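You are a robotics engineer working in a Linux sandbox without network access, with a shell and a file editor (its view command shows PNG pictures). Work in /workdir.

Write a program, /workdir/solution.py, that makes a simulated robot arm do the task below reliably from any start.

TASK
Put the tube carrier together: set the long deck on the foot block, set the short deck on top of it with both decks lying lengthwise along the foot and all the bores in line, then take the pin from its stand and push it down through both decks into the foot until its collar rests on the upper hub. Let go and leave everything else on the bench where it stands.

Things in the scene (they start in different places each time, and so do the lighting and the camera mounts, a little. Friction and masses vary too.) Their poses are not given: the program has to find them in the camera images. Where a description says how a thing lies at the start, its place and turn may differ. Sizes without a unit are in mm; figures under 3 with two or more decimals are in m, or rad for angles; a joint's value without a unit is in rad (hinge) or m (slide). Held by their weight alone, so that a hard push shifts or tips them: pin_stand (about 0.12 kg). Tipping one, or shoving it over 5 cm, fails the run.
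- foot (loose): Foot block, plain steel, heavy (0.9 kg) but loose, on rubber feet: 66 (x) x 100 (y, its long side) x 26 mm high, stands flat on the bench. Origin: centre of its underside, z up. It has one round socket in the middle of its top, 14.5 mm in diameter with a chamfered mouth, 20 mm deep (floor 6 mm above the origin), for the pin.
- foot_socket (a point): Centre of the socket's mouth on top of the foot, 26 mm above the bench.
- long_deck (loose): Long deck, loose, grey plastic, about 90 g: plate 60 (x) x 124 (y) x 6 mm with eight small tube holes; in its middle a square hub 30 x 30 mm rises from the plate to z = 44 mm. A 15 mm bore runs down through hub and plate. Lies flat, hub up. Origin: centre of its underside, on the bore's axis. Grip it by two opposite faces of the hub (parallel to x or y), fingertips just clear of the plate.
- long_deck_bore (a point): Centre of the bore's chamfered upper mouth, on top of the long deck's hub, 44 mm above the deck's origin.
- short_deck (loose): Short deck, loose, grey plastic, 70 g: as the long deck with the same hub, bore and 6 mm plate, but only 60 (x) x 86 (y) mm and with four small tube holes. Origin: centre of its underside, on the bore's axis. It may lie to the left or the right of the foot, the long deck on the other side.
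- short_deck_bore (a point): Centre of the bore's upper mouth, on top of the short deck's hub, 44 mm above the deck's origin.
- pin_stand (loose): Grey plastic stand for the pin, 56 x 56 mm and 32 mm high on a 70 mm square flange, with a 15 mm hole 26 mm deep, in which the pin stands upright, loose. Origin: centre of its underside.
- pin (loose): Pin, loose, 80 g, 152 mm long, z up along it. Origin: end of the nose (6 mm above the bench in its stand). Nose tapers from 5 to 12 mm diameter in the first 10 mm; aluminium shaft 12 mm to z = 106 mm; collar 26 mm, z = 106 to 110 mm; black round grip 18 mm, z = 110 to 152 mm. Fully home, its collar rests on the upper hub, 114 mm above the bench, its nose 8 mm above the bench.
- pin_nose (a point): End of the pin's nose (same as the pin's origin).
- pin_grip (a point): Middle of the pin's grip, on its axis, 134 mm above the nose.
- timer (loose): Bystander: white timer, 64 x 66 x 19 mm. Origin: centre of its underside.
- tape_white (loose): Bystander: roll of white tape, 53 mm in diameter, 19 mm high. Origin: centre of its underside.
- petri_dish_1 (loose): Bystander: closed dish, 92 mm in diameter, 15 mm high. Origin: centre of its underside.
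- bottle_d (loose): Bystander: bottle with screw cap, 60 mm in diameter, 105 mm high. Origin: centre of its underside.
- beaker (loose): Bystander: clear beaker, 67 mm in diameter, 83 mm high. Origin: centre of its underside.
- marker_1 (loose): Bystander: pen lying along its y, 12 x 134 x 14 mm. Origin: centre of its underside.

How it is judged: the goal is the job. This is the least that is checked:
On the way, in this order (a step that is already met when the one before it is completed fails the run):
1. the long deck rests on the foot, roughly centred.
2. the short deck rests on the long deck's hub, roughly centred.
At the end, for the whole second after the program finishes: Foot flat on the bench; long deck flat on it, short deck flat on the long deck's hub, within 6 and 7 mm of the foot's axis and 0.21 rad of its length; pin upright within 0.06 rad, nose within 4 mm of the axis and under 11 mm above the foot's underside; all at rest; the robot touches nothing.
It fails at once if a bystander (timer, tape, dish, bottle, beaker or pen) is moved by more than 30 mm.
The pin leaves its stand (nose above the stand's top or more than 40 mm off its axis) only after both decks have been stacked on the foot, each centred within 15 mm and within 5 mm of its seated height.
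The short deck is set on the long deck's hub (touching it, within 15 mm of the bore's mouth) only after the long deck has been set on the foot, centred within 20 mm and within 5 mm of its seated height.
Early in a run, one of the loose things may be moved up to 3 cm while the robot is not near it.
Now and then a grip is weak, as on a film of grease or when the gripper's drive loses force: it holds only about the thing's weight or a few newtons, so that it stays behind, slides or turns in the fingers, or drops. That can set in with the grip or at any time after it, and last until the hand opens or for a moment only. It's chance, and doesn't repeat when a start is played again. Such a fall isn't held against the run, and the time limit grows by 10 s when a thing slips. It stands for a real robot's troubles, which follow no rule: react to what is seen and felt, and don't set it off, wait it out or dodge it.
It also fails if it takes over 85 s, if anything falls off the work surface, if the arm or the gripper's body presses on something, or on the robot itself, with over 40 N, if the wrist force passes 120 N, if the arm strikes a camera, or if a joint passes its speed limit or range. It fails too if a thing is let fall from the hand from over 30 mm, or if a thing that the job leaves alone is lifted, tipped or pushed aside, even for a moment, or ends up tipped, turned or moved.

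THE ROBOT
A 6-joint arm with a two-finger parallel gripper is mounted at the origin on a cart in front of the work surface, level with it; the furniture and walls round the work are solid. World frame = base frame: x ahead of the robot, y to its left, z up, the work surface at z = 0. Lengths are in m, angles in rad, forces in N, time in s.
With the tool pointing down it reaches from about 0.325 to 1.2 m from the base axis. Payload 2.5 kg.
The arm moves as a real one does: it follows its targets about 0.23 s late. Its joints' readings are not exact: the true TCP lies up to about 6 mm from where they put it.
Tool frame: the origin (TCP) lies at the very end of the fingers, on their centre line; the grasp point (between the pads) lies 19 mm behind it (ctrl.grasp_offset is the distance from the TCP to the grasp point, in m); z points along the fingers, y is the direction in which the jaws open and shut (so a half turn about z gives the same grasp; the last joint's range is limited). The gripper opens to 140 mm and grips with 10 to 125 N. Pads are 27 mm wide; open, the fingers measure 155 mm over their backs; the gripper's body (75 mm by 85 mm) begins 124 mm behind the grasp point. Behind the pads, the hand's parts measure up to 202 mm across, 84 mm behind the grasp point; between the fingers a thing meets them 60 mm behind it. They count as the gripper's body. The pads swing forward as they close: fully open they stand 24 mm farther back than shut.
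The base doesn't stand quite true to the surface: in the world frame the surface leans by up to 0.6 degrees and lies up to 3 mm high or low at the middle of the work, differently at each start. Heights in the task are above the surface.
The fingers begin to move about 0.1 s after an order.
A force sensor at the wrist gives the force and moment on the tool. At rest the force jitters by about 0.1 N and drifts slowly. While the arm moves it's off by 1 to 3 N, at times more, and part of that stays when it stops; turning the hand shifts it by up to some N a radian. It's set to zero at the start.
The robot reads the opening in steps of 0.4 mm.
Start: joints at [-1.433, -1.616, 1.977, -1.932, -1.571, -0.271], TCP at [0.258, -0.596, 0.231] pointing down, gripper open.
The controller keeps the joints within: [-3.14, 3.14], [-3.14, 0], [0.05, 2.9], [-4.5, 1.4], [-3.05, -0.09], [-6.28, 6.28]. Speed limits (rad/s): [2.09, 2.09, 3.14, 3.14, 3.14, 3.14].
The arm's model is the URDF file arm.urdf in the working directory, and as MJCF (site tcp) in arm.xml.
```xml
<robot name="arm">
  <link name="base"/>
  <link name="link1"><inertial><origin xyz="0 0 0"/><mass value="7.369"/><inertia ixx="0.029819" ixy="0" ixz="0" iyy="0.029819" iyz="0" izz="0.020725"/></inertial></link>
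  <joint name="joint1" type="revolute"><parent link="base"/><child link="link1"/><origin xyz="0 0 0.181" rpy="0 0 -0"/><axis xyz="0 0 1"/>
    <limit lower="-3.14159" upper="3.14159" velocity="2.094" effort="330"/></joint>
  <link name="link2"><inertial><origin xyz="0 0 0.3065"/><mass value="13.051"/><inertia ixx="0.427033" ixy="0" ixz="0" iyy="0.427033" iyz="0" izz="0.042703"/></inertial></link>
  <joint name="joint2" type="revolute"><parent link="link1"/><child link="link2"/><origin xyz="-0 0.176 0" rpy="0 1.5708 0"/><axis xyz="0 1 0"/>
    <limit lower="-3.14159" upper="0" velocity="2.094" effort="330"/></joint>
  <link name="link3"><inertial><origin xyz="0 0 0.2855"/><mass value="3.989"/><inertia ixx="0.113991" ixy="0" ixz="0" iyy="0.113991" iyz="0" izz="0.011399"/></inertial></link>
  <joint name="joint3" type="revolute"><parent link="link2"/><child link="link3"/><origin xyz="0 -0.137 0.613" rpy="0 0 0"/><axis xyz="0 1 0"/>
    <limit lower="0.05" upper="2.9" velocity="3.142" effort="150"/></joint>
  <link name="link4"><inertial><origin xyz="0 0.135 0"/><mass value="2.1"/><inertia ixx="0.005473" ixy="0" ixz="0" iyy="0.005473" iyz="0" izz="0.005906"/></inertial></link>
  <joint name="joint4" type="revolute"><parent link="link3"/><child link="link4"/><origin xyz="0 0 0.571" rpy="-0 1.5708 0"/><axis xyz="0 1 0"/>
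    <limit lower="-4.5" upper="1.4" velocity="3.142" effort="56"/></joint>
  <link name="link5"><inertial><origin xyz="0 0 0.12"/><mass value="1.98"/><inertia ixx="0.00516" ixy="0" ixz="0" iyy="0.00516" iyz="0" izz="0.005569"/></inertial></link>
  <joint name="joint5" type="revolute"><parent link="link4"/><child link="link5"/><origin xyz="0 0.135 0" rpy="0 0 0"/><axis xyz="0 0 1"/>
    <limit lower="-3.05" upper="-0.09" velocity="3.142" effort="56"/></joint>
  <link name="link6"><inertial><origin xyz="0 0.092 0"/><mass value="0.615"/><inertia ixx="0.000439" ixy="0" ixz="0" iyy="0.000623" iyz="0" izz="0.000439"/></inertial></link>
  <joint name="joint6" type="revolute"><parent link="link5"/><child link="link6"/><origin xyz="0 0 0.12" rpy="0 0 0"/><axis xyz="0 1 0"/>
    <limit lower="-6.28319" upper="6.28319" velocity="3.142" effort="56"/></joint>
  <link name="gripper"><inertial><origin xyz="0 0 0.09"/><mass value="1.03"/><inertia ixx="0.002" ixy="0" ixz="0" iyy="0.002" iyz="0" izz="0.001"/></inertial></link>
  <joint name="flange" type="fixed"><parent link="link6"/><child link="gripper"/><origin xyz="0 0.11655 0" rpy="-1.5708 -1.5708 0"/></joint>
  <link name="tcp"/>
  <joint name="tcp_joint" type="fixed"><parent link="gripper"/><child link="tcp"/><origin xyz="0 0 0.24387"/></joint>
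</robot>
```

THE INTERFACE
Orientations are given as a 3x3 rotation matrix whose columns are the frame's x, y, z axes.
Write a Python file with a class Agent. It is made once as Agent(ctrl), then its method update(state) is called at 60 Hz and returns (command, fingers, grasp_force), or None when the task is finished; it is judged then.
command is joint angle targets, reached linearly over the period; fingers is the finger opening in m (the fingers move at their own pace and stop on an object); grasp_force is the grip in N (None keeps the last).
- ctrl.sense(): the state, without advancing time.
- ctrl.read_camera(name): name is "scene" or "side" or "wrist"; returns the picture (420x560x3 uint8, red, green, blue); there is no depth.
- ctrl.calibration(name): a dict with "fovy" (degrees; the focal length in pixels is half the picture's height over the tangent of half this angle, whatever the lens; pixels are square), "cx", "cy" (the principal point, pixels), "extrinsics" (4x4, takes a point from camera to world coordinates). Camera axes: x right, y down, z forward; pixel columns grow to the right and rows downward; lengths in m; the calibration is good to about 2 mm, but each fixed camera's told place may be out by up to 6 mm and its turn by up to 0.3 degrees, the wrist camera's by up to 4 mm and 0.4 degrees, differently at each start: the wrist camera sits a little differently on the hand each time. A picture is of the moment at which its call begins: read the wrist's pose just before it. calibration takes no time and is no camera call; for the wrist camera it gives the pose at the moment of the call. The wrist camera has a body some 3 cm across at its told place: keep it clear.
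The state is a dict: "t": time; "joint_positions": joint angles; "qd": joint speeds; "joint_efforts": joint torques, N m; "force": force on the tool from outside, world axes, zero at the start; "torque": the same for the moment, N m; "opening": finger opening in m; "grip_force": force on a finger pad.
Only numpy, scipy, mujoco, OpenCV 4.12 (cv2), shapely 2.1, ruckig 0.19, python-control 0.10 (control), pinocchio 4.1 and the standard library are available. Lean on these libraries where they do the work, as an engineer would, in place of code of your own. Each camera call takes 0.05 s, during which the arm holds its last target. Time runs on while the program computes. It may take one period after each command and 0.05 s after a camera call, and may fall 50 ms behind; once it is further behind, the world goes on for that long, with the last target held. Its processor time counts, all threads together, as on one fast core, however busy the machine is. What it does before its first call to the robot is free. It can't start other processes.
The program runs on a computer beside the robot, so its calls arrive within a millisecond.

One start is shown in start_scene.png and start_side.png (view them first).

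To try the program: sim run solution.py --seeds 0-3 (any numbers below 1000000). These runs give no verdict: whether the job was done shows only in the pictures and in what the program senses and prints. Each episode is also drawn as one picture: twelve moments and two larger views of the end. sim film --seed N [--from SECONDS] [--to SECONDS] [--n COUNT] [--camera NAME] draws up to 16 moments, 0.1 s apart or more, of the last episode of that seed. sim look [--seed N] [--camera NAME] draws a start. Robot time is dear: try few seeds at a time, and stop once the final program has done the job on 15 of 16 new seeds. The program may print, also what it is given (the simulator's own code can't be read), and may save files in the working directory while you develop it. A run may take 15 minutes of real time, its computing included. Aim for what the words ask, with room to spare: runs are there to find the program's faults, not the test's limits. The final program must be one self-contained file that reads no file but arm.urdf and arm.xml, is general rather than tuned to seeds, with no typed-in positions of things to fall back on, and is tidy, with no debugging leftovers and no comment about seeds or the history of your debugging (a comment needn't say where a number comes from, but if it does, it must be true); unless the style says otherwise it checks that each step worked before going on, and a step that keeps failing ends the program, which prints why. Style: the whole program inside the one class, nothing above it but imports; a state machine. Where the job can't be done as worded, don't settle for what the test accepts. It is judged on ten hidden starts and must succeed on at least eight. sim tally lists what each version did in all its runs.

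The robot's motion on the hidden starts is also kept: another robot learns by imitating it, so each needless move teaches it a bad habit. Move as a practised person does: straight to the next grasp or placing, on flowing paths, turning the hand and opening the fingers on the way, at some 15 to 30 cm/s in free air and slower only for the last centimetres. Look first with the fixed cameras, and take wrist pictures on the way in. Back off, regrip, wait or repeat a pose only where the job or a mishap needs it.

```bash
cd /workdir; ls -la; cat arm.xml; sim --help; nproc
```

View /workdir/start_scene.png

View /workdir/start_side.png

```text
total 748
drwxr-xr-x  3 agent agent   4096 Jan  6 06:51 .
drwxr-xr-x 23 root  root    4096 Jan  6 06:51 ..
-rw-r--r--  1 agent agent   2862 Jan  1  1970 arm.urdf
-rw-r--r--  1 agent agent   1916 Jan  1  1970 arm.xml
drwxr-xr-x  2 agent agent   4096 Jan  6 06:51 pics
-rw-r--r--  1 agent agent 383574 Jan  1  1970 start_scene.png
-rw-r--r--  1 agent agent 358418 Jan  1  1970 start_side.png
<mujoco model="arm">
  <compiler angle="radian" eulerseq="XYZ"/>
  <worldbody>
    <body name="link1" pos="0 0 0.181" euler="0 0 -0">
      <joint name="joint1" axis="0 0 1" range="-3.14159 3.14159" armature="7.39"/>
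      <inertial pos="0 0 0" mass="7.369" fullinertia="0.029819 0.029819 0.020725 0 0 0"/>
      <body name="link2" pos="-0 0.176 0" euler="0 1.5708 0">
        <joint name="joint2" axis="0 1 0" range="-3.14159 0" armature="7.4"/>
        <inertial pos="0 0 0.3065" mass="13.051" fullinertia="0.427033 0.427033 0.042703 0 0 0"/>
        <body name="link3" pos="0 -0.137 0.613" euler="0 0 0">
          <joint name="joint3" axis="0 1 0" range="0.05 2.9" armature="2.78"/>
          <inertial pos="0 0 0.2855" mass="3.989" fullinertia="0.113991 0.113991 0.011399 0 0 0"/>
          <body name="link4" pos="0 0 0.571" euler="-0 1.5708 0">
            <joint name="joint4" axis="0 1 0" range="-4.5 1.4" armature="0.849"/>
            <inertial pos="0 0.135 0" mass="2.1" fullinertia="0.005473 0.005473 0.005906 0 0 0"/>
            <body name="link5" pos="0 0.135 0" euler="0 0 0">
              <joint name="joint5" axis="0 0 1" range="-3.05 -0.09" armature="0.84"/>
              <inertial pos="0 0 0.12" mass="1.98" fullinertia="0.00516 0.00516 0.005569 0 0 0"/>
              <body name="link6" pos="0 0 0.12" euler="0 0 0">
                <joint name="joint6" axis="0 1 0" range="-6.28319 6.28319" armature="0.833"/>
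                <inertial pos="0 0.092 0" mass="0.615" fullinertia="0.000439 0.000623 0.000439 0 0 0"/>
                <body name="gripper" pos="0 0.11655 0" euler="-1.5708 -1.5708 0">
                  <inertial pos="0 0 0.090" mass="1.03" diaginertia="0.002 0.002 0.001"/>
                  <site name="tcp" pos="0 0 0.24387"/>
                </body>
              </body>
            </body>
          </body>
        </body>
      </body>
    </body>
  </worldbody>
</mujoco>usage: sim [-h] {run,look,film,tally} ...

positional arguments:
  {run,look,film,tally}

options:
  -h, --help            show this help message and exit
4
```

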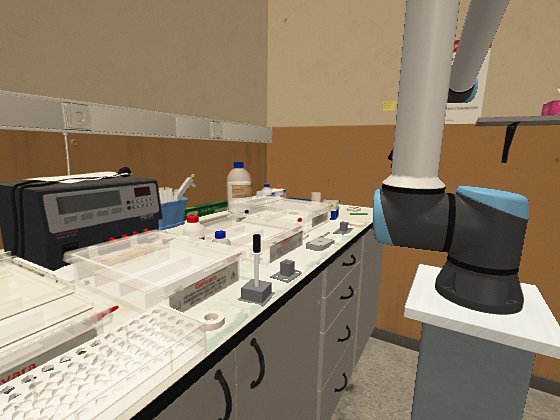

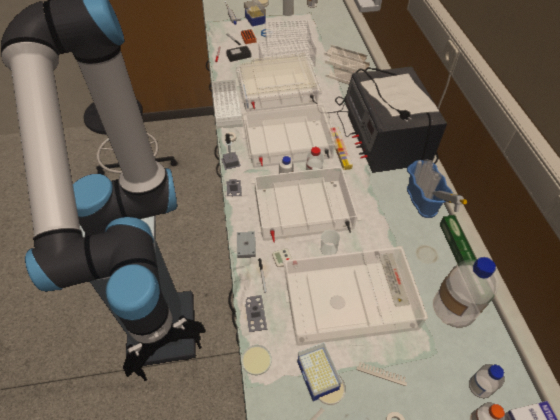

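```bash
cd /workdir; for c in run look film tally; do sim $c -h; done; ls pics; sim look --seed 1; sim look --seed 1 --camera wrist; python -c "import matplotlib" ; python -V
```

```text
usage: sim run [-h] [--seeds SEEDS] [--film] program

positional arguments:
  program

options:
  -h, --help     show this help message and exit
  --seeds SEEDS
  --film
usage: sim look [-h] [--seed SEED] [--camera CAMERA]

options:
  -h, --help       show this help message and exit
  --seed SEED
  --camera CAMERA
usage: sim film [-h] [--seed SEED] [--from START] [--to STOP] [--n N]
                [--camera CAMERA]

options:
  -h, --help       show this help message and exit
  --seed SEED
  --from START
  --to STOP
  --n N
  --camera CAMERA
usage: sim tally [-h] [program]

positional arguments:
  program

options:
  -h, --help  show this help message and exit
picture: /workdir/pics/look_1.png
picture: /workdir/pics/look_2.png
Python 3.13.15
```

```bash
cd /workdir; mkdir -p dev data; cat > dev/probe.py <<'E'
import numpy as np, pickle, time, os
class Agent:
    def __init__(s, ctrl):
        s.c=ctrl
    def update(s, st):
        d={'st':st,'go':s.c.grasp_offset}
        for n in ('scene','side','wrist'):
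            d[n]=(s.c.calibration(n), s.c.read_camera(n))
            print(n,d[n][0])
        print(st, s.c.grasp_offset, os.getcwd())
        pickle.dump(d,open('/workdir/data/start_%d.pkl'%(time.time()*1000),'wb'))
        return None
E
time sim run dev/probe.py --seeds 0-5; ls data pics
```

View /workdir/pics/look_1.png

View /workdir/pics/look_2.png

```text
seed 0: ran (1.45 s)
  peaks (forces smoothed over 0.04 s; joint_speed as a share of its limit): {'wrist_N': 0.03, 'joint_speed': 0.0}
  printed:
    scene {'fovy': 70.14193565035262, 'cx': 284.28636030996483, 'cy': 209.43823174477777, 'extrinsics': array([[-0.890365  , -0.08206445,  0.44778967,  0.0967902 ],
           [-0.45444553,  0.2185712 , -0.86354264,  0.84096709],
           [-0.02700777, -0.97236416, -0.23190197,  0.36012975],
           [ 0.        ,  0.        ,  0.        ,  1.        ]])}
    side {'fovy': 50.77261928266711, 'cx': 279.2546554296157, 'cy': 211.6683967490868, 'extrinsics': array([[ 0.97900824, -0.17176778,  0.10972103,  0.43700069],
           [-0.20309828, -0.77684152,  0.59604391, -1.01847846],
           [-0.01714528, -0.60581605, -0.79541999,  1.32316553],
           [ 0.        ,  0.        ,  0.        ,  1.        ]])}
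    wrist {'fovy': 58.24262087693963, 'cx': 280.8552394302708, 'cy': 213.2521086356714, 'extrinsics': array([[-0.91763657, -0.38858259, -0.08334687,  0.28153334],
           [-0.39741703,  0.89811054,  0.18830071, -0.66150151],
           [ 0.00168432,  0.20591508, -0.97856841,  0.45501779],
           [ 0.        ,  0.        ,  0.        ,  1.        ]])}
    {'t': 0.0, 'joint_positions': array([-1.43301261, -1.61630682,  1.97742401, -1.93189537, -1.57080017,
           -0.27103317]), 'qd': array([ 0.00048066, -0.00047316, -0.00086388, -0.0006476 , -0.00081277,
           -0.00013612]), 'joint_efforts': array([-1.99714749e-01, -3.97739291e+01, -4.46765666e+01, -4.27109527e+00,
           -5.17777597e-03,  3.14264197e-03]), 'force': array([0., 0., 0.]), 'torque': array([-6.73817462e-05, -9.48082696e-04,  5.73505083e-04]), 'grip_force': 0.0, 'opening': 0.139872} 0.0188 /workdir
seed 1: ran (1.45 s)
  peaks (forces smoothed over 0.04 s; joint_speed as a share of its limit): {'wrist_N': 0.04, 'joint_speed': 0.0}
  printed:
    scene {'fovy': 70.14193565035262, 'cx': 284.28636030996483, 'cy': 209.43823174477777, 'extrinsics': array([[-0.87485189, -0.11771946,  0.46986839,  0.11585109],
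           [-0.48438083,  0.2064736 , -0.85014344,  0.86153662],
           [ 0.003063  , -0.97134483, -0.23765487,  0.35828862],
           [ 0.        ,  0.        ,  0.        ,  1.        ]])}
    side {'fovy': 50.77261928266711, 'cx': 279.2546554296157, 'cy': 211.6683967490868, 'extrinsics': array([[ 0.98362284, -0.15497006,  0.09203475,  0.46553427],
           [-0.17959951, -0.79974332,  0.57284784, -1.00536811],
           [-0.01517008, -0.57999561, -0.81447834,  1.35041264],
           [ 0.        ,  0.        ,  0.        ,  1.        ]])}
    wrist {'fovy': 58.24262087693963, 'cx': 280.8552394302708, 'cy': 213.2521086356714, 'extrinsics': array([[-0.91763656, -0.38858262, -0.08334682,  0.28153378],
           [-0.39741705,  0.89811058,  0.18830048, -0.66150151],
           [ 0.00168436,  0.20591485, -0.97856846,  0.45501617],
           [ 0.        ,  0.        ,  0.        ,  1.        ]])}
    {'t': 0.0, 'joint_positions': array([-1.4329973 , -1.61629282,  1.97740273, -1.93191037, -1.57079585,
           -0.27099227]), 'qd': array([-0.00030873,  0.00024278, -0.00098841, -0.00045517,  0.00126896,
            0.00116966]), 'joint_efforts': array([ 3.28463899e-01, -4.01739276e+01, -4.45832670e+01, -4.25807253e+00,
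            2.44218719e-02,  7.15488072e-03]), 'force': array([0., 0., 0.]), 'torque': array([0.01098882, 0.00732546, 0.00414071]), 'grip_force': 0.0, 'opening': 0.139872} 0.0188 /workdir
seed 2: ran (1.45 s)
  peaks (forces smoothed over 0.04 s; joint_speed as a share of its limit): {'wrist_N': 0.03, 'joint_speed': 0.0}
  printed:
    scene {'fovy': 70.14193565035262, 'cx': 284.28636030996483, 'cy': 209.43823174477777, 'extrinsics': array([[-0.88011687, -0.11417057,  0.46082466,  0.09142473],
           [-0.47475365,  0.21534124, -0.8533681 ,  0.84013824],
           [-0.00180503, -0.96984186, -0.24372836,  0.36572501],
           [ 0.        ,  0.        ,  0.        ,  1.        ]])}
    side {'fovy': 50.77261928266711, 'cx': 279.2546554296157, 'cy': 211.6683967490868, 'extrinsics': array([[ 0.98161236, -0.15567579,  0.11046368,  0.45707325],
           [-0.19066325, -0.77171886,  0.60671041, -1.02045955],
           [-0.00920322, -0.6166158 , -0.78721043,  1.33660292],
           [ 0.        ,  0.        ,  0.        ,  1.        ]])}
    wrist {'fovy': 58.24262087693963, 'cx': 280.8552394302708, 'cy': 213.2521086356714, 'extrinsics': array([[-0.91763663, -0.38858244, -0.08334683,  0.28153825],
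           [-0.39741687,  0.89811065,  0.18830053, -0.66150217],
           [ 0.00168439,  0.2059149 , -0.97856845,  0.45501258],
           [ 0.        ,  0.        ,  0.        ,  1.        ]])}
    {'t': 0.0, 'joint_positions': array([-1.43297669, -1.61629226,  1.97741273, -1.93189682, -1.57081243,
           -0.27098033]), 'qd': array([-0.00067382, -0.00049371, -0.00046628,  0.00135605, -0.00027511,
           -0.00097597]), 'joint_efforts': array([-3.20881014e-01, -3.97026647e+01, -4.46945750e+01, -4.27337950e+00,
           -9.45095849e-03, -5.35398896e-03]), 'force': array([0., 0., 0.]), 'torque': array([-0.00016869,  0.00159644,  0.00120386]), 'grip_force': 0.0, 'opening': 0.139872} 0.0188 /workdir
seed 3: ran (1.45 s)
  peaks (forces smoothed over 0.04 s; joint_speed as a share of its limit): {'wrist_N': 0.03, 'joint_speed': 0.0}
  printed:
    scene {'fovy': 70.14193565035262, 'cx': 284.28636030996483, 'cy': 209.43823174477777, 'extrinsics': array([[-0.87664382, -0.11810897,  0.46641815,  0.0980257 ],
           [-0.48098731,  0.19071447, -0.85573313,  0.85329135],
           [ 0.01211707, -0.97451437, -0.22399758,  0.36024862],
           [ 0.        ,  0.        ,  0.        ,  1.        ]])}
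    side {'fovy': 50.77261928266711, 'cx': 279.2546554296157, 'cy': 211.6683967490868, 'extrinsics': array([[ 0.98436543, -0.12213886,  0.12691261,  0.42311146],
           [-0.1739724 , -0.78683827,  0.59213102, -1.01746702],
           [ 0.02753749, -0.60495259, -0.79578518,  1.33370118],
           [ 0.        ,  0.        ,  0.        ,  1.        ]])}
    wrist {'fovy': 58.24262087693963, 'cx': 280.8552394302708, 'cy': 213.2521086356714, 'extrinsics': array([[-0.91763659, -0.38858256, -0.08334677,  0.28153504],
           [-0.39741698,  0.89811058,  0.18830064, -0.66150183],
           [ 0.00168427,  0.20591498, -0.97856844,  0.45501698],
           [ 0.        ,  0.        ,  0.        ,  1.        ]])}
    {'t': 0.0, 'joint_positions': array([-1.43299159, -1.61629504,  1.9773973 , -1.93189836, -1.57077522,
           -0.27100069]), 'qd': array([-6.37067123e-04,  7.56235956e-04,  7.21629341e-05,  5.28554923e-04,
           -1.19543490e-04, -6.31129852e-04]), 'joint_efforts': array([-4.52467168e-01, -4.01239510e+01, -4.46034383e+01, -4.25256863e+00,
           -2.33203767e-02, -1.00808285e-03]), 'force': array([0., 0., 0.]), 'torque': array([-0.00865089,  0.00135497,  0.00659479]), 'grip_force': 0.0, 'opening': 0.139872} 0.0188 /workdir
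seed 4: ran (1.45 s)
  peaks (forces smoothed over 0.04 s; joint_speed as a share of its limit): {'wrist_N': 0.02, 'joint_speed': 0.0}
  printed:
    scene {'fovy': 70.14193565035262, 'cx': 284.28636030996483, 'cy': 209.43823174477777, 'extrinsics': array([[-0.88086703, -0.12999001,  0.45516577,  0.10981311],
           [-0.47313309,  0.21175887, -0.85516271,  0.8664649 ],
           [ 0.01477722, -0.96863862, -0.24803398,  0.38045994],
           [ 0.        ,  0.        ,  0.        ,  1.        ]])}
    side {'fovy': 50.77261928266711, 'cx': 279.2546554296157, 'cy': 211.6683967490868, 'extrinsics': array([[ 0.9836866 , -0.14125204,  0.11139362,  0.45226985],
           [-0.17976867, -0.79468534,  0.57979171, -1.00243981],
           [ 0.00662611, -0.59035842, -0.80711401,  1.35544518],
           [ 0.        ,  0.        ,  0.        ,  1.        ]])}
    wrist {'fovy': 58.24262087693963, 'cx': 280.8552394302708, 'cy': 213.2521086356714, 'extrinsics': array([[-0.91763661, -0.38858253, -0.08334667,  0.28153229],
           [-0.39741692,  0.89811058,  0.18830076, -0.66150113],
           [ 0.00168414,  0.20591504, -0.97856842,  0.45501604],
           [ 0.        ,  0.        ,  0.        ,  1.        ]])}
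    {'t': 0.0, 'joint_positions': array([-1.43299363, -1.61629215,  1.9774084 , -1.93188613, -1.5707925 ,
           -0.27100135]), 'qd': array([-0.00023756,  0.00029708, -0.00140025,  0.00038811, -0.0015326 ,
            0.00036816]), 'joint_efforts': array([ 2.87893233e-01, -4.03098623e+01, -4.45622988e+01, -4.25264189e+00,
            4.56142380e-03, -4.39631879e-03]), 'force': array([0., 0., 0.]), 'torque': array([ 0.0015346 , -0.00287021,  0.01343119]), 'grip_force': 0.0, 'opening': 0.139872} 0.0188 /workdir
seed 5: ran (1.45 s)
  peaks (forces smoothed over 0.04 s; joint_speed as a share of its limit): {'wrist_N': 0.03, 'joint_speed': 0.0}
  printed:
    scene {'fovy': 70.14193565035262, 'cx': 284.28636030996483, 'cy': 209.43823174477777, 'extrinsics': array([[-0.87295759, -0.0898051 ,  0.47945811,  0.10180518],
           [-0.48756357,  0.19098427, -0.85194294,  0.86791195],
           [-0.01506013, -0.97747637, -0.21050686,  0.36215812],
           [ 0.        ,  0.        ,  0.        ,  1.        ]])}
    side {'fovy': 50.77261928266711, 'cx': 279.2546554296157, 'cy': 211.6683967490868, 'extrinsics': array([[ 0.98618985, -0.13886296,  0.0902588 ,  0.46655926],
           [-0.16496464, -0.77521633,  0.60977562, -1.02689666],
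           [-0.01470515, -0.61624404, -0.78741796,  1.32485549],
           [ 0.        ,  0.        ,  0.        ,  1.        ]])}
    wrist {'fovy': 58.24262087693963, 'cx': 280.8552394302708, 'cy': 213.2521086356714, 'extrinsics': array([[-0.91763656, -0.38858264, -0.08334673,  0.2815382 ],
           [-0.39741705,  0.89811056,  0.18830059, -0.66150222],
           [ 0.00168424,  0.20591492, -0.97856845,  0.45501376],
           [ 0.        ,  0.        ,  0.        ,  1.        ]])}
    {'t': 0.0, 'joint_positions': array([-1.43299043, -1.6163084 ,  1.97740421, -1.93192173, -1.57078964,
           -0.27102063]), 'qd': array([ 0.00015245,  0.00141529, -0.0002896 , -0.00132423,  0.00037294,
           -0.000117  ]), 'joint_efforts': array([-3.16615179e-01, -3.95696007e+01, -4.47374293e+01, -4.27143788e+00,
           -1.44488604e-02,  3.49653020e-03]), 'force': array([0., 0., 0.]), 'torque': array([-0.01292605, -0.00454623, -0.00110277]), 'grip_force': 0.0, 'opening': 0.139872} 0.0188 /workdir
6 run
data:
start_1799218372531.pkl
start_1799218375911.pkl
start_1799218376485.pkl
start_1799218376532.pkl
start_1799218382879.pkl
start_1799218387038.pkl

pics:
look_1.png
look_2.png

real	0m26.004s
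user	0m0.036s
sys	0m0.012s
```

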